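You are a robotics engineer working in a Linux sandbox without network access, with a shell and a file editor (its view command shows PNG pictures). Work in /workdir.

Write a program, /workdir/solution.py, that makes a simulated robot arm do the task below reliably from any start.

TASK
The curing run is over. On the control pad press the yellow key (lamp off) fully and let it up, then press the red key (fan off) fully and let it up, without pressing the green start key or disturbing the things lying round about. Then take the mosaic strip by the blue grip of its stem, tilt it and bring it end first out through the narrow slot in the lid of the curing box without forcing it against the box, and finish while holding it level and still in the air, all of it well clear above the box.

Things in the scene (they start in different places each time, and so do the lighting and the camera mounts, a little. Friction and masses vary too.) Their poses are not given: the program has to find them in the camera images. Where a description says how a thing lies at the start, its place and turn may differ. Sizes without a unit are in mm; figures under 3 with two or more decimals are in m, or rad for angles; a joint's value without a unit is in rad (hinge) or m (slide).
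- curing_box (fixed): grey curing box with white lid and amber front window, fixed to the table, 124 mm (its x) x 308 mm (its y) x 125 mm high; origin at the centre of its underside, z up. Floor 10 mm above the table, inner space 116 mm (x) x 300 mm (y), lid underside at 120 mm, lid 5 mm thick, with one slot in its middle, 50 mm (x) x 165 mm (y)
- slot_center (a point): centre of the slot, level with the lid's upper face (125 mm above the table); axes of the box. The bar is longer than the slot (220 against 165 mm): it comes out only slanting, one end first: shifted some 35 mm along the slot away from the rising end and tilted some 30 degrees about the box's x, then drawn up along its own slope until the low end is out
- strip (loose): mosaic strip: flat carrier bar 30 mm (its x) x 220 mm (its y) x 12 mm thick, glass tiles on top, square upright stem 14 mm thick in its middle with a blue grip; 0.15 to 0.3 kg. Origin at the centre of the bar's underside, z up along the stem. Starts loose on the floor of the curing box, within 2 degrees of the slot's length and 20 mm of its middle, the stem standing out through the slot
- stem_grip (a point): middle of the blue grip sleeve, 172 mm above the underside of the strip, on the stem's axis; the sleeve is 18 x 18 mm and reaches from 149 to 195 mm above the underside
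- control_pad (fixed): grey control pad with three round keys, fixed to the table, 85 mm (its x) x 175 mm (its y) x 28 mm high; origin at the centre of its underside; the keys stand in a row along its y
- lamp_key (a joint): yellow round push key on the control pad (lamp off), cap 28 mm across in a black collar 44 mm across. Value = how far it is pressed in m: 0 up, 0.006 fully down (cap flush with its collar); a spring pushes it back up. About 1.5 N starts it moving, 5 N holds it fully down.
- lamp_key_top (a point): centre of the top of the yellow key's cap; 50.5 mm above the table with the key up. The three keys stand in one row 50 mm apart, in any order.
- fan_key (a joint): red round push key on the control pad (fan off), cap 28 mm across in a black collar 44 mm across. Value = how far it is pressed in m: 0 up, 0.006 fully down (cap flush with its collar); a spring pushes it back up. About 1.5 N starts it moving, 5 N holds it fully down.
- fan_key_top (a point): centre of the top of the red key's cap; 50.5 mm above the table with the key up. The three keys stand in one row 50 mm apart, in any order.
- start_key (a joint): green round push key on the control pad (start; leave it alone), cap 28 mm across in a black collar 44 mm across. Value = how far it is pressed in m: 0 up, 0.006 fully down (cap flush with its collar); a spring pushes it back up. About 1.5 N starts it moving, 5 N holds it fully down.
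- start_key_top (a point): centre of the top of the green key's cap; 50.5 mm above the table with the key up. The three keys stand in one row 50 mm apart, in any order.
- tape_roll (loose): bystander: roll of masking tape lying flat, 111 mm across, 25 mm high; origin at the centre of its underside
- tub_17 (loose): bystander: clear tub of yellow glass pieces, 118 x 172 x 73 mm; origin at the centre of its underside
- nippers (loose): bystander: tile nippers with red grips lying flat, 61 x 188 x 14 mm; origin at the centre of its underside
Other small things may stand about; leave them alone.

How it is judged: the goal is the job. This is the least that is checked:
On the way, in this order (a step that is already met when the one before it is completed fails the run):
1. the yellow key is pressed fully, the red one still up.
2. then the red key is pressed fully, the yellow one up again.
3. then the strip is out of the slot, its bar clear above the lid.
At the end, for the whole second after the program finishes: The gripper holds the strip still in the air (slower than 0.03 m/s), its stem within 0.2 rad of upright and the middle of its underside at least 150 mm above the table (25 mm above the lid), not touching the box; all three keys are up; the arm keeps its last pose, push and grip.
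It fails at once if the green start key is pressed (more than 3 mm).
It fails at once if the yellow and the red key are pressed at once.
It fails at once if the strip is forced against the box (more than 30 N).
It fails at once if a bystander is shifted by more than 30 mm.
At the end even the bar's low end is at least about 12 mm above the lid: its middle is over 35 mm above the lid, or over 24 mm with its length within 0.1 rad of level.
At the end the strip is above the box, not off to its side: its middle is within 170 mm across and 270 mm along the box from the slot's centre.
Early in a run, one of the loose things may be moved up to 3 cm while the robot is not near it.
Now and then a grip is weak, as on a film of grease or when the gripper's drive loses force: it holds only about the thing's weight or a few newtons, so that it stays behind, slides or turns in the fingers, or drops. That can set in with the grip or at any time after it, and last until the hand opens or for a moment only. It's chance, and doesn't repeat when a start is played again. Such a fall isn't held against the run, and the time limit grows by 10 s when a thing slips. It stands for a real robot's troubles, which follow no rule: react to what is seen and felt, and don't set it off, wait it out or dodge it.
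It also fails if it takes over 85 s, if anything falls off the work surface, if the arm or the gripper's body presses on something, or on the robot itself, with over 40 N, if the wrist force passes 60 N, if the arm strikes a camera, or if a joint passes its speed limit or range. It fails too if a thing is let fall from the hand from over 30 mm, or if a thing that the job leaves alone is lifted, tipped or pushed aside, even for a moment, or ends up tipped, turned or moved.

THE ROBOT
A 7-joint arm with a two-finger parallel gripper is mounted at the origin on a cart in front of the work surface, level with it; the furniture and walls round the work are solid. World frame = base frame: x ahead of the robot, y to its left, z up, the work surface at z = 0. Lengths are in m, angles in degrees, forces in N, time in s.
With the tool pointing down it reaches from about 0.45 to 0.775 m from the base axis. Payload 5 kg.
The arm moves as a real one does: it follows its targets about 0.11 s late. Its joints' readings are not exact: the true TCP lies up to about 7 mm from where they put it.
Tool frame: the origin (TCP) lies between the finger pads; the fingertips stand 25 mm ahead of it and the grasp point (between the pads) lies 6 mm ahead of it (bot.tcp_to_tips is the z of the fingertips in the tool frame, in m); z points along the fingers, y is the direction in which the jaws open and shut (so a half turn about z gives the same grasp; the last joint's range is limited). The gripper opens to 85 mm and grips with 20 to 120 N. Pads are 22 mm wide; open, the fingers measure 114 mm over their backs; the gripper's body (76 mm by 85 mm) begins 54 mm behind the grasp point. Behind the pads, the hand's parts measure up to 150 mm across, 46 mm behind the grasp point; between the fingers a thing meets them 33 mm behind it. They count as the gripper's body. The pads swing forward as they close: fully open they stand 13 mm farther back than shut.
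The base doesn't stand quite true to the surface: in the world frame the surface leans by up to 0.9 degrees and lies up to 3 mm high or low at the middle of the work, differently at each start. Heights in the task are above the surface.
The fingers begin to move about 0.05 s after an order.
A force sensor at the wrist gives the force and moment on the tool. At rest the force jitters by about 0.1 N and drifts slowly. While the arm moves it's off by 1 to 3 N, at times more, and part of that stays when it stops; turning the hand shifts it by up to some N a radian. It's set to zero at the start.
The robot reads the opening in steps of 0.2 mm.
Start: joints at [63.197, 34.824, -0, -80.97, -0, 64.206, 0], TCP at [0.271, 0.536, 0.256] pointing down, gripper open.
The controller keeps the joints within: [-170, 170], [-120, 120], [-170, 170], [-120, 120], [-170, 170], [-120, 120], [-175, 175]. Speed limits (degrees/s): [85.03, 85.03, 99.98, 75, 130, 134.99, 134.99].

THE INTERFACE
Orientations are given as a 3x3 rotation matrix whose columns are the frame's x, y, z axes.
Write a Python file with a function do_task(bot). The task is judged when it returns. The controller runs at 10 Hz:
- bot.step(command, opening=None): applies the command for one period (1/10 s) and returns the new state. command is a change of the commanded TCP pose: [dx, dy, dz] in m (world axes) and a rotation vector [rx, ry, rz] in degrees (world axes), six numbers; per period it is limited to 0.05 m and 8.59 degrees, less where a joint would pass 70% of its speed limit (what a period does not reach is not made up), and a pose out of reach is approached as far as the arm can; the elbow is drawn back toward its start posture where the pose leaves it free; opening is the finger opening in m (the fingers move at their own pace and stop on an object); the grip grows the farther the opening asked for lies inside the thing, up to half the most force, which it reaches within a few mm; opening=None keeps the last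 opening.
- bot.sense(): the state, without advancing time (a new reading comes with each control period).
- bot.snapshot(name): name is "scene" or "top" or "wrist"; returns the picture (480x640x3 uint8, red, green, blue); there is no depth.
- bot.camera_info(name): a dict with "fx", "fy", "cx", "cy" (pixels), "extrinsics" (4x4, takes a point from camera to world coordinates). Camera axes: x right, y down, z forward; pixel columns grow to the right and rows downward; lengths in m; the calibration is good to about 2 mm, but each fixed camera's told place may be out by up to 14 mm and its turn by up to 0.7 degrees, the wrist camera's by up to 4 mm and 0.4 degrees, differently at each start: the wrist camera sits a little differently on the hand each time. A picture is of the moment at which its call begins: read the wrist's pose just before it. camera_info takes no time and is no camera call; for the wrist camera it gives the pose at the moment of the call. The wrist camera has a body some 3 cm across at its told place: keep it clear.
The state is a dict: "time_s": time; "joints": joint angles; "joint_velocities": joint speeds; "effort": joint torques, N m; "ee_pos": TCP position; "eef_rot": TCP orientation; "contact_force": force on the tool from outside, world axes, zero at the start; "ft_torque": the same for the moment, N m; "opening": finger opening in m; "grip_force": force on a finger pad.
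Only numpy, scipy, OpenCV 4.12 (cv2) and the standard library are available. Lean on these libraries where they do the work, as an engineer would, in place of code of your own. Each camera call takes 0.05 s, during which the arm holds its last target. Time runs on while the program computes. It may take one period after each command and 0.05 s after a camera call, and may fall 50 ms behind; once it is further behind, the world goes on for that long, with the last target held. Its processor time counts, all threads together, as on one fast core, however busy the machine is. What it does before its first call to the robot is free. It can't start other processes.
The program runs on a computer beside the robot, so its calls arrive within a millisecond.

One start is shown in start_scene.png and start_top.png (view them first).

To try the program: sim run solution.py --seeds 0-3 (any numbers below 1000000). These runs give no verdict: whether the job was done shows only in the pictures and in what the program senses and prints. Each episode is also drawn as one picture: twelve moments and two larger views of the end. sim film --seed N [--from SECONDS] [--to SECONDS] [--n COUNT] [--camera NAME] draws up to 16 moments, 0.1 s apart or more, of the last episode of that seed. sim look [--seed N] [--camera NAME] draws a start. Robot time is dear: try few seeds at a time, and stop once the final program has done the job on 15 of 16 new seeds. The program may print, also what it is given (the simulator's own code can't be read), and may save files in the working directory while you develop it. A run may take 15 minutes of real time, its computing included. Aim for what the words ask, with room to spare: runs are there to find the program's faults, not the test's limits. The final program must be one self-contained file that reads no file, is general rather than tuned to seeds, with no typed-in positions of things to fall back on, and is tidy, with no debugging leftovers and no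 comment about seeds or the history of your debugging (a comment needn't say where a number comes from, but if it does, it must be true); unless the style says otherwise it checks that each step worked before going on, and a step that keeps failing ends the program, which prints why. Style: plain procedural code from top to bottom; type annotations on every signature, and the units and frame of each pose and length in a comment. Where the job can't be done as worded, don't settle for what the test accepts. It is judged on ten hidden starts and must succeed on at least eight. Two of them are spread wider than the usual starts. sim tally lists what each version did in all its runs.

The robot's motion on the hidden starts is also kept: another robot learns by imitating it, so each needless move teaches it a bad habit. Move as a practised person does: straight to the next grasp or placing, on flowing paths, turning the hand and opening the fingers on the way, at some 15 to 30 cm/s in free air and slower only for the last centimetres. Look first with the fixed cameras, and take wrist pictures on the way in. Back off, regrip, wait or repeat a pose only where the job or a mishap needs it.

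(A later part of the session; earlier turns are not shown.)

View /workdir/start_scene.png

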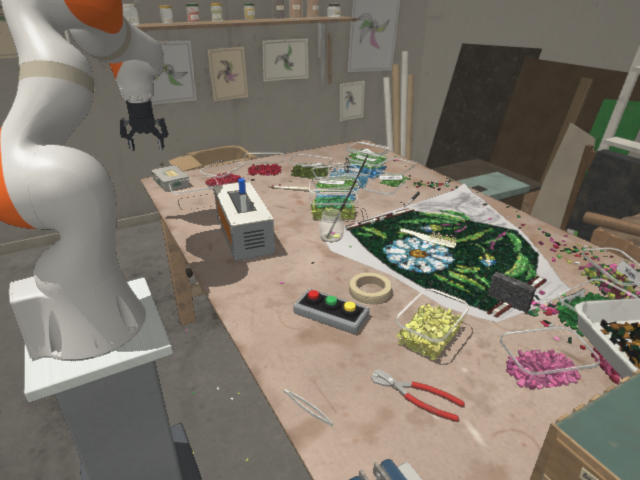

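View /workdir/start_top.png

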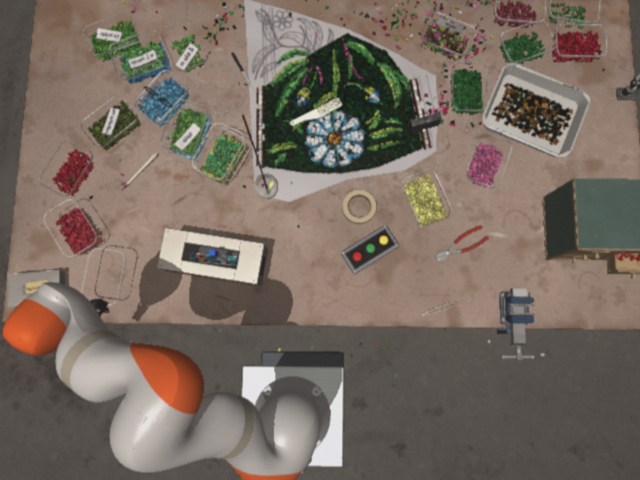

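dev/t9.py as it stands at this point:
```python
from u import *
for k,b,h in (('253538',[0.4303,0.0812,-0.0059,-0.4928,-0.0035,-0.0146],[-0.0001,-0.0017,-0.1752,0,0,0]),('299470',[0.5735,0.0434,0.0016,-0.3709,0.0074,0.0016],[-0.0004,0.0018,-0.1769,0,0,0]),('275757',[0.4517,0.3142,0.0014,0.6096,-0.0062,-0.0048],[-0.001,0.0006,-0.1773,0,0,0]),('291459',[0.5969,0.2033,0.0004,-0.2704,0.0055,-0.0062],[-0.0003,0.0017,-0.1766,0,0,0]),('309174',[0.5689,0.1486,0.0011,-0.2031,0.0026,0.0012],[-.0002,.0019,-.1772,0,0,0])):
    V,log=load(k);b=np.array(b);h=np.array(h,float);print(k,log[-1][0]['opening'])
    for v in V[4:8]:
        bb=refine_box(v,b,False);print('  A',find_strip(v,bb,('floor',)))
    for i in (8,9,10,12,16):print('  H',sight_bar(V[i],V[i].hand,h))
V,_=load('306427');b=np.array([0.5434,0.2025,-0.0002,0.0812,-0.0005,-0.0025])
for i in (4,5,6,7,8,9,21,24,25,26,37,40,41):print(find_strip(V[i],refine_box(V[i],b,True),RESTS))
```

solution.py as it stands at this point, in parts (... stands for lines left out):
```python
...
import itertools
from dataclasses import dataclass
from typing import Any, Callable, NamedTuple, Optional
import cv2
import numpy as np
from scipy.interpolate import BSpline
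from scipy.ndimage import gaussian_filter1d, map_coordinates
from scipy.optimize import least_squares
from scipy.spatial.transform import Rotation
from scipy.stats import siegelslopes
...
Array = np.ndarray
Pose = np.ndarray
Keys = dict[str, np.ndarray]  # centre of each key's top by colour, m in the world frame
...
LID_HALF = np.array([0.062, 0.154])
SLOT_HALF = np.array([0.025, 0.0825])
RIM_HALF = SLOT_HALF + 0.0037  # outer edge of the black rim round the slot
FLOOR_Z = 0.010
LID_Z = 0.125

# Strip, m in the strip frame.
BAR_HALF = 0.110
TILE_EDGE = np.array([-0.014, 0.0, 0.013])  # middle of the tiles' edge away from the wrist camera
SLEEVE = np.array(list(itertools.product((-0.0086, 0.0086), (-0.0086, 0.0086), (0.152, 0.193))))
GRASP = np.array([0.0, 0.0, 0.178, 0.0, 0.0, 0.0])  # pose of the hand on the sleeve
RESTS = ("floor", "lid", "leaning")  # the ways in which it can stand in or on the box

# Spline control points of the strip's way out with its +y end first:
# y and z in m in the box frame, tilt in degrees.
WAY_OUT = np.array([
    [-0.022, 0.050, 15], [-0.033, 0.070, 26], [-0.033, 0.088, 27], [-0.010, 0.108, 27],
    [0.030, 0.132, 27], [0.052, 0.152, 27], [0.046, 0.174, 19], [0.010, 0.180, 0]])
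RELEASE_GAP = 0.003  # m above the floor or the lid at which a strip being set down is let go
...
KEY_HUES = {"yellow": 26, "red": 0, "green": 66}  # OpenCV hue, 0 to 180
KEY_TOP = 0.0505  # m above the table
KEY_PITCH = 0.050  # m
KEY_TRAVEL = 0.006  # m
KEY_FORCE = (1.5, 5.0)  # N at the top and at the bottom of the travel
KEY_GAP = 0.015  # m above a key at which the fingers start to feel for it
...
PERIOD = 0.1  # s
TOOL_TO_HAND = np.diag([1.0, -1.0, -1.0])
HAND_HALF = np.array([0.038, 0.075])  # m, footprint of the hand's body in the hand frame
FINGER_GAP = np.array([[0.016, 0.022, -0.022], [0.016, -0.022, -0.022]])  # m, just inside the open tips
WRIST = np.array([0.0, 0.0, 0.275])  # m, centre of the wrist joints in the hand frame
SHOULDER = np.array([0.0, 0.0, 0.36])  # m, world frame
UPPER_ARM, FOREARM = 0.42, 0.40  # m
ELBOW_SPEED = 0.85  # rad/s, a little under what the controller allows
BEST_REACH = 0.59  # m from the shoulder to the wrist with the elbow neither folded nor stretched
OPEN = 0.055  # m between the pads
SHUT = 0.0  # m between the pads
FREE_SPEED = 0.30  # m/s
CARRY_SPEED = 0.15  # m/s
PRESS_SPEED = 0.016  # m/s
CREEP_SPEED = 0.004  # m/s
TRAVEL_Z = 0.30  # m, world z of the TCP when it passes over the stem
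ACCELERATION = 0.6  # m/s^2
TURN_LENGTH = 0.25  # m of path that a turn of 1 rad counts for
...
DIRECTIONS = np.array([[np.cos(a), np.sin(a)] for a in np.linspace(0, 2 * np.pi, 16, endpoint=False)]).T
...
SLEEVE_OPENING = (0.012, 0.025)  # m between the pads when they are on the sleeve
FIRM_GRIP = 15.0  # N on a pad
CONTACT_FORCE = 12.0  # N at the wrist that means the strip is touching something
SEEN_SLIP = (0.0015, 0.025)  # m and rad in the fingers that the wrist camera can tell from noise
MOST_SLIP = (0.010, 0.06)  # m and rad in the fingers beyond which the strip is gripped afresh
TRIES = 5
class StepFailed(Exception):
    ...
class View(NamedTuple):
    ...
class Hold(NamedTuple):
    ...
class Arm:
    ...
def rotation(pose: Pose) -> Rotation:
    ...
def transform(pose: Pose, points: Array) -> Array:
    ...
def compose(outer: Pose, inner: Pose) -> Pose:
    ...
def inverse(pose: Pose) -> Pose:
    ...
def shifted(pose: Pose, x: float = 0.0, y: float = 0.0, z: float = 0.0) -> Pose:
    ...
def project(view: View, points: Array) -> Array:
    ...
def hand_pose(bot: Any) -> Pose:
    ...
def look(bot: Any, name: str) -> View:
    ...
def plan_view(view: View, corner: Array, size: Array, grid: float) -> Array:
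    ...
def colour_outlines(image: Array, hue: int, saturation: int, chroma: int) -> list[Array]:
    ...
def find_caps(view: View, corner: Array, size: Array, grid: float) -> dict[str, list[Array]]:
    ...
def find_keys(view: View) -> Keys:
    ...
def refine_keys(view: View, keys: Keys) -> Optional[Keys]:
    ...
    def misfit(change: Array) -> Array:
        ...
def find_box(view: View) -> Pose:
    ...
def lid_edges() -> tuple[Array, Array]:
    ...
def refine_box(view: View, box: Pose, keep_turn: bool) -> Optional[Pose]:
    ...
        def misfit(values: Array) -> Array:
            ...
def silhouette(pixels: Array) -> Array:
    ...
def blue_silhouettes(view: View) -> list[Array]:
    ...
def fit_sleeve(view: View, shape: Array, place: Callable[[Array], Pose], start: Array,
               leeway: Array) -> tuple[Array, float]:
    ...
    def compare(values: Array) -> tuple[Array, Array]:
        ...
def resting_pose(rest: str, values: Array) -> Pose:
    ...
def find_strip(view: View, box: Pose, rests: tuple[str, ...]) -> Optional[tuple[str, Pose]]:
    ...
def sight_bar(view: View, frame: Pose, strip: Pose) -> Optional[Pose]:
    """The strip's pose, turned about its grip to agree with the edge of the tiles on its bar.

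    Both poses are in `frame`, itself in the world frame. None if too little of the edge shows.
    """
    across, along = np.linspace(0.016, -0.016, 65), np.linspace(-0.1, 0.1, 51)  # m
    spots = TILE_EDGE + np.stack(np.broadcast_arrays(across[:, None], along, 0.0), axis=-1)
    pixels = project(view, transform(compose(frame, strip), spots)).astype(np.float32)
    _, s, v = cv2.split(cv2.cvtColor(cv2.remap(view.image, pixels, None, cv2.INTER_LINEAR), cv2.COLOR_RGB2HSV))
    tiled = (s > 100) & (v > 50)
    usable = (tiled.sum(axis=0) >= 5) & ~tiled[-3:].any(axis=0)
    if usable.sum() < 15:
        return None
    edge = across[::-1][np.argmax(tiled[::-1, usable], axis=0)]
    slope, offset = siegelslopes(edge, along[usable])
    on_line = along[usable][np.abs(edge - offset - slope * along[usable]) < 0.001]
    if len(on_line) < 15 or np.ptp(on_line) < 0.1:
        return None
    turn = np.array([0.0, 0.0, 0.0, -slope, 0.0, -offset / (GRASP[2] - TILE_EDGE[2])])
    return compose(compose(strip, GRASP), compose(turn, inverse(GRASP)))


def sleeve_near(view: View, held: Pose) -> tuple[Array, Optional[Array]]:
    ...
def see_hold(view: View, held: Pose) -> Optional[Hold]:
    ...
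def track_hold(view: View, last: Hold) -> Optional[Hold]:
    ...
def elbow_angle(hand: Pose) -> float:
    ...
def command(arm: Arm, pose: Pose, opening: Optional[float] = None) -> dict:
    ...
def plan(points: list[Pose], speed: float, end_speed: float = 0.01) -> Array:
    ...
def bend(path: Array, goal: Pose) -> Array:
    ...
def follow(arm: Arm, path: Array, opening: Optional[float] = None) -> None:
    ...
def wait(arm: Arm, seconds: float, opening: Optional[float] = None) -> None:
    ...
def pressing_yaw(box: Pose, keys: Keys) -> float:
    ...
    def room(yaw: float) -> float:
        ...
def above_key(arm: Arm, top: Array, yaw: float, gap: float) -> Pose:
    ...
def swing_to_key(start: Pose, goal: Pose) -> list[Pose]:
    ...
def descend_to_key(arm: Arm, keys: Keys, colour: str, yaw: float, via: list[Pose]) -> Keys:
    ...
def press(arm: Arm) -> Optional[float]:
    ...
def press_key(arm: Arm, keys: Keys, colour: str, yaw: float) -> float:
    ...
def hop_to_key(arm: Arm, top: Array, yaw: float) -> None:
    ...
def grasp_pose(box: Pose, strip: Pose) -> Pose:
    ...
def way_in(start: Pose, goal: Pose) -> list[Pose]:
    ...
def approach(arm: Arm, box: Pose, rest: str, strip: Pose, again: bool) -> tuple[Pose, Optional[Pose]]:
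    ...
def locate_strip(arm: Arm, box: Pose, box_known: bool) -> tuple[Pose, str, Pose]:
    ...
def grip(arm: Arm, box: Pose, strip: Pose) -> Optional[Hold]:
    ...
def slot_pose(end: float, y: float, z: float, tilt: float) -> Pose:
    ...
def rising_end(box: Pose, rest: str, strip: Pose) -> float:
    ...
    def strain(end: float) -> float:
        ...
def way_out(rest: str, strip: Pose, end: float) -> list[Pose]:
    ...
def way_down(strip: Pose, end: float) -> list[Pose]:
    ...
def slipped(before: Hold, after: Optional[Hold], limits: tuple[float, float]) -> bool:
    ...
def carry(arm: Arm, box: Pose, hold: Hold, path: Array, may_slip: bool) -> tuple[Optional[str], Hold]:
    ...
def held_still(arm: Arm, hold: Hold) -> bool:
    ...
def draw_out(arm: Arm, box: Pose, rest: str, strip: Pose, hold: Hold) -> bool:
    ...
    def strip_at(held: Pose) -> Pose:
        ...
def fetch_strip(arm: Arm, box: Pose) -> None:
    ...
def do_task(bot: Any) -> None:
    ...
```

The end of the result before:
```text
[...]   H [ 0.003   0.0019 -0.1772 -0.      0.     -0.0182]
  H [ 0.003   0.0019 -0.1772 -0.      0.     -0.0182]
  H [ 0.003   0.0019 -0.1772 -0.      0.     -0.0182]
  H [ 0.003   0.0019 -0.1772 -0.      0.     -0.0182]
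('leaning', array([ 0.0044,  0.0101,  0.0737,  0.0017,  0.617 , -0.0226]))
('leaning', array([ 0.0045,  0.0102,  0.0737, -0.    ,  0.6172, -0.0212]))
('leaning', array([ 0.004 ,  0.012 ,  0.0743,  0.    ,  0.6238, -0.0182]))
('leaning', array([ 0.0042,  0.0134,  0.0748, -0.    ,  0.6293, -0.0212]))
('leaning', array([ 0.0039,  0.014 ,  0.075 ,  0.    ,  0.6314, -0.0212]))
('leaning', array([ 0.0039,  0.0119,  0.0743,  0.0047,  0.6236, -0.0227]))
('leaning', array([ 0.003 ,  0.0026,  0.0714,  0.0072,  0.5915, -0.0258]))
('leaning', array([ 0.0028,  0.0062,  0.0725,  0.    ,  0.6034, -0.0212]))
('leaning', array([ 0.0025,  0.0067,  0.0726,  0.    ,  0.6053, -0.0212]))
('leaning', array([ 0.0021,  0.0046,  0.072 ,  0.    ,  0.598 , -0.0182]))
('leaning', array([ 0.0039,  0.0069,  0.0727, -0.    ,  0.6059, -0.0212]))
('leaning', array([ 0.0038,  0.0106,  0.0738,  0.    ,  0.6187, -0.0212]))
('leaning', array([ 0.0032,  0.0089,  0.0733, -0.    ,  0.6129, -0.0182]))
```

```bash
cd /workdir; python3 - <<'E'
s=open('solution.py').read()
def rep(a,b):
    global s
    assert s.count(a)>=1,a
    s=s.replace(a,b)
rep("[-0.014, 0.0, 0.013]","[-0.0125, 0.0, 0.013]")
rep('''    edge = across[::-1][np.argmax(tiled[::-1, usable], axis=0)]
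    slope, offset = siegelslopes(edge, along[usable])
    on_line = along[usable][np.abs(edge - offset - slope * along[usable]) < 0.001]
    if len(on_line) < 15 or np.ptp(on_line) < 0.1:
        return None
''','''    along, edge = along[usable], across[::-1][np.argmax(tiled[::-1, usable], axis=0)]
    on_line = np.abs(edge - np.polyval(siegelslopes(edge, along), along)) < 0.0012
    if on_line.sum() < 15 or np.ptp(along[on_line]) < 0.1:
        return None
    slope, offset = np.polyfit(along[on_line], edge[on_line], 1)
''')
rep("np.polyval(siegelslopes(edge, along), along)","np.polyval(tuple(siegelslopes(edge, along)), along)")
open('solution.py','w').write(s)
E
(cd dev; python3 t9.py | head -22); cat solution.py
```

```text
253538 0.017556
  A ('floor', array([-0.0003, -0.0106,  0.01  , -0.    ,  0.    ,  0.    ]))
  A ('floor', array([ 0.0017, -0.0106,  0.01  , -0.    ,  0.    ,  0.    ]))
  A ('floor', array([ 0.0015, -0.0111,  0.01  , -0.0908,  0.    ,  0.0027]))
  A ('floor', array([ 0.0017, -0.0124,  0.01  , -0.0859,  0.    , -0.0016]))
  H [ 0.0009 -0.0018 -0.1752 -0.0539 -0.     -0.0056]
  H [ 0.0008 -0.0018 -0.1752 -0.0566  0.     -0.0053]
  H [ 0.0009 -0.0018 -0.1752 -0.0567  0.     -0.0055]
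  H [ 0.001  -0.0018 -0.1752 -0.0588  0.     -0.0061]
  H [ 0.001  -0.0018 -0.1752 -0.0545  0.     -0.0064]
299470 0.017248
  A ('floor', array([ 0.0018, -0.0149,  0.01  ,  0.    ,  0.    ,  0.    ]))
  A ('floor', array([ 0.0008, -0.0154,  0.01  ,  0.0207,  0.    , -0.0004]))
  A ('floor', array([ 0.0013, -0.015 ,  0.01  ,  0.0212,  0.    , -0.0046]))
  A ('floor', array([ 0.001 , -0.015 ,  0.01  ,  0.0196,  0.    , -0.0041]))
  H [ 0.0008  0.0018 -0.1769  0.0082  0.     -0.0069]
  H [ 0.0008  0.0018 -0.1769  0.0086  0.     -0.0068]
  H [ 0.0008  0.0018 -0.1769  0.0075  0.     -0.0065]
  H [ 0.0009  0.0018 -0.1769  0.0089  0.     -0.0074]
  H [ 0.0009  0.0018 -0.1769  0.0076  0.     -0.0073]
275757 0.017248
  A ('floor', array([ 0.0022, -0.0023,  0.01  ,  0.    ,  0.    ,  0.    ]))
"""Switch off the curing box's lamp and fan, then draw the mosaic strip out through the slot.

Lengths are in m, angles in rad, forces in N and times in s, unless a comment says otherwise.
A pose is [x, y, z, yaw, tilt, roll]: a position, then turns about z, the new x and the new y.
Frames:
  world  the robot's base frame
  box    origin at the centre of the box's underside, y along the slot, z up
  strip  origin at the centre of the bar's underside, y along the bar, z up the stem
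  hand   origin at the TCP, x towards the wrist camera, y along the jaws, z up the wrist
"""
import itertools
from dataclasses import dataclass
from typing import Any, Callable, NamedTuple, Optional

import cv2
import numpy as np
from scipy.interpolate import BSpline
from scipy.ndimage import gaussian_filter1d, map_coordinates
from scipy.optimize import least_squares
from scipy.spatial.transform import Rotation
from scipy.stats import siegelslopes

cv2.setNumThreads(1)

Array = np.ndarray
Pose = np.ndarray
Keys = dict[str, np.ndarray]  # centre of each key's top by colour, m in the world frame

# Curing box, m in the box frame.
LID_HALF = np.array([0.062, 0.154])
SLOT_HALF = np.array([0.025, 0.0825])
RIM_HALF = SLOT_HALF + 0.0037  # outer edge of the black rim round the slot
FLOOR_Z = 0.010
LID_Z = 0.125

# Strip, m in the strip frame.
BAR_HALF = 0.110
TILE_EDGE = np.array([-0.0125, 0.0, 0.013])  # middle of the tiles' edge away from the wrist camera
SLEEVE = np.array(list(itertools.product((-0.0086, 0.0086), (-0.0086, 0.0086), (0.152, 0.193))))
GRASP = np.array([0.0, 0.0, 0.178, 0.0, 0.0, 0.0])  # pose of the hand on the sleeve
RESTS = ("floor", "lid", "leaning")  # the ways in which it can stand in or on the box

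# Spline control points of the strip's way out with its +y end first:
# y and z in m in the box frame, tilt in degrees.
WAY_OUT = np.array([
    [-0.022, 0.050, 15], [-0.033, 0.070, 26], [-0.033, 0.088, 27], [-0.010, 0.108, 27],
    [0.030, 0.132, 27], [0.052, 0.152, 27], [0.046, 0.174, 19], [0.010, 0.180, 0]])
RELEASE_GAP = 0.003  # m above the floor or the lid at which a strip being set down is let go

# Keys.
KEY_HUES = {"yellow": 26, "red": 0, "green": 66}  # OpenCV hue, 0 to 180
KEY_TOP = 0.0505  # m above the table
KEY_PITCH = 0.050  # m
KEY_TRAVEL = 0.006  # m
KEY_FORCE = (1.5, 5.0)  # N at the top and at the bottom of the travel
KEY_GAP = 0.015  # m above a key at which the fingers start to feel for it

# Robot.
PERIOD = 0.1  # s
TOOL_TO_HAND = np.diag([1.0, -1.0, -1.0])
HAND_HALF = np.array([0.038, 0.075])  # m, footprint of the hand's body in the hand frame
FINGER_GAP = np.array([[0.016, 0.022, -0.022], [0.016, -0.022, -0.022]])  # m, just inside the open tips
WRIST = np.array([0.0, 0.0, 0.275])  # m, centre of the wrist joints in the hand frame
SHOULDER = np.array([0.0, 0.0, 0.36])  # m, world frame
UPPER_ARM, FOREARM = 0.42, 0.40  # m
ELBOW_SPEED = 0.85  # rad/s, a little under what the controller allows
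BEST_REACH = 0.59  # m from the shoulder to the wrist with the elbow neither folded nor stretched
OPEN = 0.055  # m between the pads
SHUT = 0.0  # m between the pads
FREE_SPEED = 0.30  # m/s
CARRY_SPEED = 0.15  # m/s
PRESS_SPEED = 0.016  # m/s
CREEP_SPEED = 0.004  # m/s
TRAVEL_Z = 0.30  # m, world z of the TCP when it passes over the stem
ACCELERATION = 0.6  # m/s^2
TURN_LENGTH = 0.25  # m of path that a turn of 1 rad counts for

# Pictures.
DIRECTIONS = np.array([[np.cos(a), np.sin(a)] for a in np.linspace(0, 2 * np.pi, 16, endpoint=False)]).T

# Checks.
SLEEVE_OPENING = (0.012, 0.025)  # m between the pads when they are on the sleeve
FIRM_GRIP = 15.0  # N on a pad
CONTACT_FORCE = 12.0  # N at the wrist that means the strip is touching something
SEEN_SLIP = (0.0015, 0.025)  # m and rad in the fingers that the wrist camera can tell from noise
MOST_SLIP = (0.010, 0.06)  # m and rad in the fingers beyond which the strip is gripped afresh
TRIES = 5


class StepFailed(Exception):
    """A step of the job cannot be completed; the message says why."""


class View(NamedTuple):
    image: Array  # RGB
    intrinsics: Array  # 3x3, pixels
    camera: Array  # 4x4, camera frame to world frame, m
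    hand: Pose  # world frame, at the moment of the picture


class Hold(NamedTuple):
    pose: Pose  # of the strip, hand frame
    shape: Array  # the sleeve's silhouette in the wrist picture at that pose, pixels


@dataclass
class Arm:
    bot: Any
    target: Pose  # last commanded pose of the hand, world frame
    idle_force: Array  # N, world frame: what the wrist sensor last read with nothing in the hand


# ---------------------------------------------------------------- geometry

def rotation(pose: Pose) -> Rotation:
    return Rotation.from_euler("ZXY", pose[3:])


def transform(pose: Pose, points: Array) -> Array:
    """Points (m) given in the frame `pose`, expressed in the frame that `pose` is given in."""
    return points @ rotation(pose).as_matrix().T + pose[:3]


def compose(outer: Pose, inner: Pose) -> Pose:
    """The pose `inner`, given in the frame `outer`, in the frame that `outer` is given in."""
    return np.r_[transform(outer, inner[:3]), (rotation(outer) * rotation(inner)).as_euler("ZXY")]


def inverse(pose: Pose) -> Pose:
    back = rotation(pose).inv()
    return np.r_[-back.apply(pose[:3]), back.as_euler("ZXY")]


def shifted(pose: Pose, x: float = 0.0, y: float = 0.0, z: float = 0.0) -> Pose:
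    """The pose moved along its own axes (m)."""
    return np.r_[transform(pose, np.array([x, y, z])), pose[3:]]


def project(view: View, points: Array) -> Array:
    """Pixels (column, row) of points in the world frame (m)."""
    local = (points - view.camera[:3, 3]) @ view.camera[:3, :3]
    return (local @ view.intrinsics[:2].T) / local[..., 2:]


# ---------------------------------------------------------------- seeing

def hand_pose(bot: Any) -> Pose:
    """Measured pose of the hand, world frame."""
    state = bot.sense()
    turn = Rotation.from_matrix(state["eef_rot"] @ TOOL_TO_HAND)
    return np.r_[state["ee_pos"], turn.as_euler("ZXY")]


def look(bot: Any, name: str) -> View:
    info, hand = bot.camera_info(name), hand_pose(bot)
    intrinsics = np.array([[info["fx"], 0, info["cx"]], [0, info["fy"], info["cy"]], [0, 0, 1]])
    return View(bot.snapshot(name), intrinsics, np.array(info["extrinsics"]), hand)


def plan_view(view: View, corner: Array, size: Array, grid: float) -> Array:
    """The picture redrawn on a level plane: columns along world x, rows along world y.

    `corner` is the first pixel (m, world frame); `size` and the pixel pitch `grid` are in m.
    """
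    plane = np.array([[grid, 0, corner[0]], [0, grid, corner[1]], [0, 0, corner[2]], [0, 0, 1]])
    homography = view.intrinsics @ np.linalg.inv(view.camera)[:3] @ plane
    return cv2.warpPerspective(view.image, homography, [int(n) for n in size / grid],
                               flags=cv2.INTER_LINEAR | cv2.WARP_INVERSE_MAP)


def colour_outlines(image: Array, hue: int, saturation: int, chroma: int) -> list[Array]:
    """Outlines (pixels) of the patches of one hue with at least this saturation and chroma."""
    h, s, v = cv2.split(cv2.cvtColor(image, cv2.COLOR_RGB2HSV).astype(np.int32))
    mask = (np.abs((h - hue + 90) % 180 - 90) < 14) & (s > saturation) & (s * v > 255 * chroma)
    return list(cv2.findContours(mask.astype(np.uint8), cv2.RETR_LIST, cv2.CHAIN_APPROX_NONE)[0])


def find_caps(view: View, corner: Array, size: Array, grid: float) -> dict[str, list[Array]]:
    """Centres (m, world frame) of whole key-sized discs, by colour, in a `plan_view`."""
    image = plan_view(view, corner, size, grid)
    caps = {colour: [] for colour in KEY_HUES}
    for colour, hue in KEY_HUES.items():
        for outline in colour_outlines(image, hue, 75, 30):
            if 0.020 < grid * max(cv2.boundingRect(outline)[2:]) < 0.040:
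                centre, radius = cv2.minEnclosingCircle(outline)
                if cv2.contourArea(outline) > 0.72 * np.pi * radius**2:
                    caps[colour].append(corner + grid * np.r_[centre, 0.0])
    return caps


def find_keys(view: View) -> Keys:
    """Tops of the three keys (m, world frame): the discs that best form an evenly spaced row."""
    caps = find_caps(view, np.array([0.2, -0.8, KEY_TOP]), np.array([0.7, 1.6]), 0.0015)
    best, keys = 0.008, None
    for row in itertools.product(*caps.values()):
        spread = np.array(row) - np.mean(row, axis=0)
        axis = np.linalg.svd(spread)[2][0]
        places = np.argsort(np.argsort(spread @ axis)) - 1
        error = np.linalg.norm(spread - KEY_PITCH * np.outer(places, axis))
        if error < best:
            best, keys = error, dict(zip(caps, row))
    if keys is None:
        raise StepFailed("the row of three keys is not to be seen from above")
    return keys


def refine_keys(view: View, keys: Keys) -> Optional[Keys]:
    """Key tops (m, world frame) corrected by a wrist picture; None if it shows fewer than two."""
    centre = np.mean(list(keys.values()), axis=0)
    caps = find_caps(view, centre - [0.11, 0.11, 0.0], np.array([0.22, 0.22]), 0.001)
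    seen = {colour: min(found, key=lambda cap: np.linalg.norm(cap - keys[colour]))
            for colour, found in caps.items() if found}
    if len(seen) < 2:
        return None
    pixels = project(view, np.array(list(seen.values())))
    row = np.array([keys[colour] for colour in seen]) - centre

    def misfit(change: Array) -> Array:
        pad = np.r_[centre + change[:3], change[3], 0.0, 0.0]
        return np.r_[(project(view, transform(pad, row)) - pixels).ravel(), change[2] / 0.01]

    fit = least_squares(misfit, np.zeros(4))
    if np.abs(fit.fun).max() > 3.0:
        return None
    pad = np.r_[centre + fit.x[:3], fit.x[3], 0.0, 0.0]
    return {colour: transform(pad, top - centre) for colour, top in keys.items()}


def find_box(view: View) -> Pose:
    """Pose of the box (world frame), by matching a bright lid with a dark slot."""
    corner, grid, half = np.array([0.1, -0.7, LID_Z]), 0.004, 45  # m world frame, m, pixels
    image = plan_view(view, corner, np.array([0.9, 1.5]), grid)
    whiteness = np.log(image.min(axis=2).astype(np.float32) + 20)
    spots = grid * np.stack(np.meshgrid(*2 * [np.arange(-half, half + 1)]), axis=-1)
    best, box = 0.2, None
    for yaw in np.radians(np.arange(-90, 90, 3)):
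        local = np.abs(spots @ Rotation.from_euler("z", yaw).as_matrix()[:2, :2])
        lid = (local < LID_HALF).all(axis=-1) & (local > SLOT_HALF).any(axis=-1)
        rest = (local < LID_HALF + 0.018).all(axis=-1) & ~lid
        template = (lid / lid.sum() - rest / rest.sum()).astype(np.float32)
        _, score, _, place = cv2.minMaxLoc(cv2.matchTemplate(whiteness, template, cv2.TM_CCORR))
        if score > best:
            best, box = score, np.r_[corner[:2] + grid * (np.array(place) + half), 0.0, yaw, 0.0, 0.0]
    if box is None:
        raise StepFailed("the curing box is not to be seen from above")
    return box


def lid_edges() -> tuple[Array, Array]:
    """Points on the edges of the lid's white face (m) and normals away from it, box frame."""
    points, normals = [], []
    for (half, away), axis, sign in itertools.product(((LID_HALF, 1), (RIM_HALF, -1)), (0, 1), (-1, 1)):
        for along in np.linspace(-0.85, 0.85, 12 if axis else 24):
            points.append(np.r_[half * ((along, sign) if axis else (sign, along)), LID_Z])
            normals.append(away * sign * np.eye(3)[axis])
    return np.array(points), np.array(normals)


def refine_box(view: View, box: Pose, keep_turn: bool) -> Optional[Pose]:
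    """Pose of the box (world frame) fitted to the lid's edges; None if too few of them show.

    With `keep_turn` the box is already well known and only its position is touched up.
    """
    points, normals = lid_edges()
    white = view.image.min(axis=2).astype(np.float32)
    level = np.r_[box[:4], 0.0, 0.0]
    leeway = np.array([0.02, 0.02, 0.01, 0.1, 0.01, 0.01])  # m and rad
    # Each pass: how far to search on either side of an edge (m), and how many of the pose's values to fit.
    passes = ((0.006, 3), (0.003, 3)) if keep_turn else ((0.024, 4), (0.012, 4), (0.006, 6), (0.003, 6))
    for reach, free in passes:
        steps = np.linspace(-reach, reach, 49)[:, None, None]
        lines = project(view, transform(box, points + steps * normals))
        profile = map_coordinates(white, [lines[..., 1], lines[..., 0]], order=1, cval=np.nan)
        fall = -gaussian_filter1d(profile, 1.5, axis=0, order=1)
        usable = np.isfinite(fall).all(axis=0) & (np.ptp(profile, axis=0) > 12)
        if usable.sum() < 60:
            return None
        edge = lines[np.argmax(fall[:, usable], axis=0), usable]
        ahead = np.cross(normals[usable], [0, 0, 0.001])
        along = project(view, transform(box, points[usable] + ahead)) - lines[24, usable]
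        across = along[:, ::-1] * [1, -1] / np.linalg.norm(along, axis=1, keepdims=True)

        def misfit(values: Array) -> Array:
            pose = np.r_[values, box[free:]]
            offset = project(view, transform(pose, points[usable])) - edge
            return np.r_[(offset * across).sum(axis=1), (pose - level) / leeway]

        fit = least_squares(misfit, box[:free], x_scale=leeway[:free], loss="cauchy",
                            f_scale=250 * reach, max_nfev=12)
        box = np.r_[fit.x, box[free:]]
    agree = np.abs(fit.fun[:-6]) < 1.0
    ends = normals[usable, 1] != 0
    on_table = abs(box[2]) < 0.02 and np.abs(box[4:]).max() < 0.04
    return box if on_table and agree.sum() >= 60 and agree[ends].sum() >= 16 else None


def silhouette(pixels: Array) -> Array:
    """How far (pixels) a shape extends in each of the DIRECTIONS."""
< truncated lines 321-514 >
... + [0.0, 0.0, arm.bot.tcp_to_tips + gap], yaw, 0.0, 0.0]


def swing_to_key(start: Pose, goal: Pose) -> list[Pose]:
    """Control poses (world frame) of an arc round the base, over the stem and down to `goal`."""
    outwards = start[:2] / np.linalg.norm(start[:2]) + goal[:2] / np.linalg.norm(goal[:2])
    midway = np.r_[BEST_REACH * outwards / np.linalg.norm(outwards), TRAVEL_Z, goal[3:]]
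    return [midway, np.r_[goal[:2], TRAVEL_Z, goal[3:]], shifted(goal, z=0.08)]


def descend_to_key(arm: Arm, keys: Keys, colour: str, yaw: float, via: list[Pose]) -> Keys:
    """Go to just above a key by the control poses `via` (world frame), looking on the way down.

    Returns the corrected key tops (m, world frame).
    """
    path = plan([arm.target, *via, above_key(arm, keys[colour], yaw, KEY_GAP)], FREE_SPEED, PRESS_SPEED)
    heights = [0.23, 0.18, 0.14]  # m, world z of the TCP at which pictures are taken
    confirmed = False
    while len(path):
        sinking = path[0, 2] < arm.target[2]
        command(arm, path[0], SHUT)
        path = path[1:]
        if sinking and heights and arm.target[2] < heights[0]:
            heights.pop(0)
            seen = refine_keys(look(arm.bot, "wrist"), keys)
            if seen is not None:
                keys, confirmed = seen, True
                path = bend(path, above_key(arm, keys[colour], yaw, KEY_GAP))
            elif not heights and not confirmed:
                raise StepFailed("the wrist camera does not find the keys")
    return keys


def press(arm: Arm) -> Optional[float]:
    """Push the key under the fingers down to its stop.

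    The spring's force tells how much travel is left, so the stiff arm meets the stop at a creep.
    Returns the fingertips' height at the stop (m, world z), or None unless both the spring and
    the stop were felt.
    """
    lowest = arm.target[2] - 2 * KEY_GAP - KEY_TRAVEL
    unloaded = [arm.bot.sense()["contact_force"][2]]
    left, sprung = KEY_TRAVEL, 0
    while arm.target[2] > lowest:
        wanted = hand_pose(arm.bot)[2] - left + 0.001 - arm.target[2]
        step = np.clip(wanted, -PRESS_SPEED * PERIOD, -CREEP_SPEED * PERIOD)
        state = command(arm, shifted(arm.target, z=step))
        push = state["contact_force"][2] - np.median(unloaded[-3:])
        if push > KEY_FORCE[1] + 3.0:
            return state["ee_pos"][2] - arm.bot.tcp_to_tips if sprung >= 2 else None
        if push < 0.7 * KEY_FORCE[0]:
            unloaded.append(state["contact_force"][2])
        else:
            sprung += 1
        left = np.interp(push, KEY_FORCE, (KEY_TRAVEL, 0.0))
    return None


def press_key(arm: Arm, keys: Keys, colour: str, yaw: float) -> float:
    """Press the key under the fingers; after a miss, look again from above and retry.

    Returns the height of the key's top when it is up (m, world z).
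    """
    for attempt in range(TRIES):
        if attempt:
            keys = descend_to_key(arm, keys, colour, yaw, 2 * [shifted(arm.target, z=0.18)])
        stop = press(arm)
        if stop is not None:
            print(f"{colour} key pressed to its stop")
            return stop + KEY_TRAVEL
    follow(arm, plan([arm.target, shifted(arm.target, z=0.05)], FREE_SPEED))
    raise StepFailed(f"the {colour} key could not be pressed to its stop")


def hop_to_key(arm: Arm, top: Array, yaw: float) -> None:
    """Let the pressed key up and arc over the row to just above another top (m, world frame)."""
    goal = above_key(arm, top, yaw, KEY_GAP / 3)
    follow(arm, plan([arm.target, shifted(arm.target, z=0.040), shifted(goal, z=0.028), goal],
                     FREE_SPEED, PRESS_SPEED))


# ---------------------------------------------------------------- taking hold of the strip

def grasp_pose(box: Pose, strip: Pose) -> Pose:
    """Pose of the hand (world frame) on the sleeve of `strip` (box frame)."""
    return compose(box, compose(strip, GRASP))


def way_in(start: Pose, goal: Pose) -> list[Pose]:
    """Control poses (world frame) that bring the open hand down on the sleeve along the stem."""
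    offset = compose(inverse(goal), start)
    if np.linalg.norm(offset[:2]) < 0.012 and np.linalg.norm(offset[3:]) < 0.15:
        return []
    rise = max(0.0, 0.10 - offset[2])  # m
    return [shifted(start, z=0.4 * rise), shifted(start, z=rise), shifted(goal, z=0.11), shifted(goal, z=0.06)]


def approach(arm: Arm, box: Pose, rest: str, strip: Pose, again: bool) -> tuple[Pose, Optional[Pose]]:
    """Bring the open hand round the sleeve, correcting the aim with pictures on the way in.

    Takes and returns the poses of the box (world frame) and the strip (box frame); `again` says
    that they come from `locate_strip`. If the pictures do not bear the strip's pose out, the hand
    stops short and the strip is None.
    """
    goal = grasp_pose(box, strip)
    via = way_in(arm.target, goal)
    path = plan([arm.target, *via, goal], FREE_SPEED)
    distances = [0.18, 0.125, 0.08, 0.04]  # m from the grasp at which pictures are taken
    confirmed = again and not via
    while len(path):
        nearing = np.linalg.norm(path[0, :3] - path[-1, :3]) < np.linalg.norm(arm.target[:3] - path[-1, :3])
        command(arm, path[0], OPEN if arm.target[2] > LID_Z else None)
        distance = np.linalg.norm(path[0, :3] - path[-1, :3])
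        path = path[1:]
        if nearing and distances and distance < distances[0] and len(path) > 2:
            distances = [d for d in distances if d < distance]
            view = look(arm.bot, "wrist")
            seen = refine_box(view, box, keep_turn=again)
            box = box if seen is None else seen
            found = find_strip(view, box, RESTS if again else (rest,))
            if found and (again or seen is not None):
                strip, confirmed = found[1], found[0] == rest
            if (found and found[0] != rest) or (not confirmed and len(distances) <= 1):
                return box, None
            path = bend(path, grasp_pose(box, strip))
    return box, strip


def locate_strip(arm: Arm, box: Pose, box_known: bool) -> tuple[Pose, str, Pose]:
    """Find the strip once it lies still, from where the hand is or else from above the box.

    Returns the box's pose (world frame), how the strip rests, and its pose (box frame).
    """
    for y in (None, 0.0, 0.08, -0.08):  # m, box frame
        if y is not None:
            lookout = shifted(box, y=y, z=0.38)
            follow(arm, plan([arm.target, np.r_[arm.target[:2], lookout[2], arm.target[3:]], lookout],
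                             FREE_SPEED))
        last = None
        for picture in range(6):
            wait(arm, 0.2, OPEN)
            view = look(arm.bot, "wrist")
            seen = refine_box(view, box, keep_turn=box_known)
            if seen is None and not box_known:
                break
            box = box if seen is None else seen
            found = find_strip(view, box, RESTS)
            if found and last and np.linalg.norm(found[1][1:3] - last[1][1:3]) < 0.002:
                return box, *found
            if picture and not found and not last:
                break
            last = found
    raise StepFailed("the strip is not seen standing in or on the box, so it cannot be taken by its grip")


def grip(arm: Arm, box: Pose, strip: Pose) -> Optional[Hold]:
    """Shut the fingers on the sleeve of `strip` (box frame; `box` is in the world frame).

    Returns the hold, or None if it is not sound.
    """
    arm.idle_force = arm.bot.sense()["contact_force"]
    for _ in range(7):
        state = command(arm, arm.target, SHUT)
        if state["grip_force"] > FIRM_GRIP:
            break
    if state["grip_force"] < FIRM_GRIP or not SLEEVE_OPENING[0] < state["opening"] < SLEEVE_OPENING[1]:
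        return None
    view = look(arm.bot, "wrist")
    return see_hold(view, compose(inverse(view.hand), compose(box, strip)))


# ---------------------------------------------------------------- carrying the strip

def slot_pose(end: float, y: float, z: float, tilt: float) -> Pose:
    """Pose of the strip (box frame) from y and z in m and tilt in degrees, mirrored by `end`."""
    return np.array([0.0, end * y, z, 0.0, end * np.radians(tilt), 0.0])


def rising_end(box: Pose, rest: str, strip: Pose) -> float:
    """The end of the strip (box frame) that comes out first: +1 or -1 along the box's y.

    A leaning strip has its own; otherwise it is the one that keeps the wrist best within reach.
    """
    def strain(end: float) -> float:
        wrists = [transform(grasp_pose(box, slot_pose(end, *row)), WRIST) for row in WAY_OUT]
        return max(abs(np.linalg.norm(wrist - SHOULDER) - BEST_REACH) for wrist in wrists)

    return float(np.sign(strip[4])) if rest == "leaning" else min((1.0, -1.0), key=strain)


def way_out(rest: str, strip: Pose, end: float) -> list[Pose]:
    """Control poses of the strip (box frame) from where it rests to level above the lid."""
    if rest == "lid":
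        return [strip, np.r_[strip[:2], WAY_OUT[-1, 1], 0.0, 0.0, 0.0]]
    if rest == "floor":
        lifted = np.array([0.0, 0.7 * strip[1], strip[2] + 0.016, 0.0, 0.0, 0.0])
    else:
        lifted = shifted(strip, z=0.020) * [0, 1, 1, 0, 0.9, 0]
    return [strip, lifted] + [slot_pose(end, *row) for row in WAY_OUT if row[1] > lifted[2] + 0.015]


def way_down(strip: Pose, end: float) -> list[Pose]:
    """Control poses of the strip (box frame) to the nearer rest: back on the floor, or on the lid."""
    y, z, tilt = end * strip[1], strip[2], np.degrees(end * strip[4])
    if z < 0.110 and y < 0.010 or z < WAY_OUT[0, 1]:
        rows = [row for row in WAY_OUT[::-1] if row[1] < z - 0.005]
        y = -0.010 if rows else np.clip(y, -0.025, 0.025)
        rows += [(y, min(max(z, FLOOR_Z), FLOOR_Z + 0.016), 0), (y, FLOOR_Z + RELEASE_GAP, 0)]
    elif tilt > 10:
        rows = [row for row in WAY_OUT[:-1] if row[1] > z + 0.005 and row[2] < tilt + 5]
        rows += [(0.010, LID_Z + 0.040, 0), (0.0, LID_Z + 0.020, 0), (0.0, LID_Z + RELEASE_GAP, 0)]
    else:
        rows = [(0.0, max(z - 0.010, LID_Z + 0.005), 0), (0.0, LID_Z + RELEASE_GAP, 0)]
    return [strip] + [slot_pose(end, *row) for row in rows]


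def slipped(before: Hold, after: Optional[Hold], limits: tuple[float, float]) -> bool:
    """Whether the sleeve is gone, or has slid or turned beyond `limits` (m and rad, hand frame)."""
    if after is None:
        return True
    change = compose(after.pose, inverse(before.pose))
    return bool(np.linalg.norm(change[:3]) > limits[0] or np.linalg.norm(change[3:]) > limits[1])


def carry(arm: Arm, box: Pose, hold: Hold, path: Array, may_slip: bool) -> tuple[Optional[str], Hold]:
    """Move the strip along `path` (box frame), making up for small slips seen in the fingers.

    Stops at any mishap, or with `may_slip` only at a drop or a contact.
    Returns the mishap or None, and the latest hold.
    """
    first, slipping, weak = hold, may_slip, 0
    load = np.linalg.norm(arm.bot.sense()["contact_force"] - arm.idle_force)
    for index, pose in enumerate(path):
        state = command(arm, compose(compose(box, pose), inverse(hold.pose)))
        last_load, load = load, np.linalg.norm(state["contact_force"] - arm.idle_force)
        weak = weak + 1 if state["grip_force"] < FIRM_GRIP else 0
        if state["opening"] < SLEEVE_OPENING[0]:
            return "dropped", hold
        if load > max(CONTACT_FORCE, last_load):
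            return "touched the box", hold
        if index % 2 == 1 or slipping or weak:
            seen = track_hold(look(arm.bot, "wrist"), hold)
            if seen is not None and slipped(hold, seen, SEEN_SLIP):
                hold, slipping = seen, True
            below_tips = transform(hold.pose, SLEEVE)[:, 2].max() < -arm.bot.tcp_to_tips
            if below_tips or (seen is None and weak):
                return "dropped", hold
            if not may_slip and (weak > 2 or slipped(first, seen, MOST_SLIP)):
                return "slipped", hold
    return None, hold


def held_still(arm: Arm, hold: Hold) -> bool:
    """Whether the strip keeps its place in a firm grip while the arm settles."""
    wait(arm, 0.1)
    first = track_hold(look(arm.bot, "wrist"), hold)
    if slipped(hold, first, MOST_SLIP):
        return False
    wait(arm, 0.2)
    second = track_hold(look(arm.bot, "wrist"), first)
    return not slipped(first, second, SEEN_SLIP) and arm.bot.sense()["grip_force"] > FIRM_GRIP


def draw_out(arm: Arm, box: Pose, rest: str, strip: Pose, hold: Hold) -> bool:
    """Bring the strip out and hold it level; after a mishap, set it down and return False.

    `box` is in the world frame and `strip` in the box frame.
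    """
    def strip_at(held: Pose) -> Pose:
        return compose(inverse(box), compose(arm.target, held))

    end = rising_end(box, rest, strip)
    path = plan(way_out(rest, strip_at(hold.pose), end), CARRY_SPEED)
    mishap, hold = carry(arm, box, hold, path, may_slip=False)
    if mishap is None and held_still(arm, hold):
        return True
    print(f"the strip {mishap or 'slipped'}")
    if mishap != "dropped" and arm.bot.sense()["opening"] > SLEEVE_OPENING[0]:
        carry(arm, box, hold, plan(way_down(strip_at(hold.pose), end), CARRY_SPEED), may_slip=True)
        wait(arm, 0.1)
    return False


def fetch_strip(arm: Arm, box: Pose) -> None:
    """Take the strip out of the box (rough pose, world frame), gripping afresh after a mishap."""
    rest, strip = "floor", resting_pose("floor", np.zeros(3))
    for attempt in range(TRIES):
        if attempt:
            box, rest, strip = locate_strip(arm, box, box_known=attempt > 1 or strip is not None)
        box, strip = approach(arm, box, rest, strip, again=attempt > 0)
        hold = None if strip is None else grip(arm, box, strip)
        if hold is None:
            print("no sound hold on the sleeve")
        elif draw_out(arm, box, rest, strip, hold):
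            print("the strip is held level above the box")
            return
    raise StepFailed(f"the strip could not be brought out in {TRIES} tries")


# ---------------------------------------------------------------- the job

def do_task(bot: Any) -> None:
    arm = Arm(bot, hand_pose(bot), np.zeros(3))
    try:
        top = look(bot, "top")
        rough_keys, box = find_keys(top), find_box(top)

        yaw = pressing_yaw(box, rough_keys)
        swing = swing_to_key(arm.target, above_key(arm, rough_keys["yellow"], yaw, KEY_GAP))
        keys = descend_to_key(arm, rough_keys, "yellow", yaw, swing)
        key_height = press_key(arm, keys, "yellow", yaw)
        hop_to_key(arm, np.r_[keys["red"][:2], key_height], yaw)
        press_key(arm, keys, "red", yaw)

        # The top camera is off by nearly the same at the box as it was at the keys.
        box[:3] += np.mean([keys[colour] - rough_keys[colour] for colour in keys], axis=0)
        fetch_strip(arm, box)
    except StepFailed as reason:
        print(f"stopped: {reason}")
```

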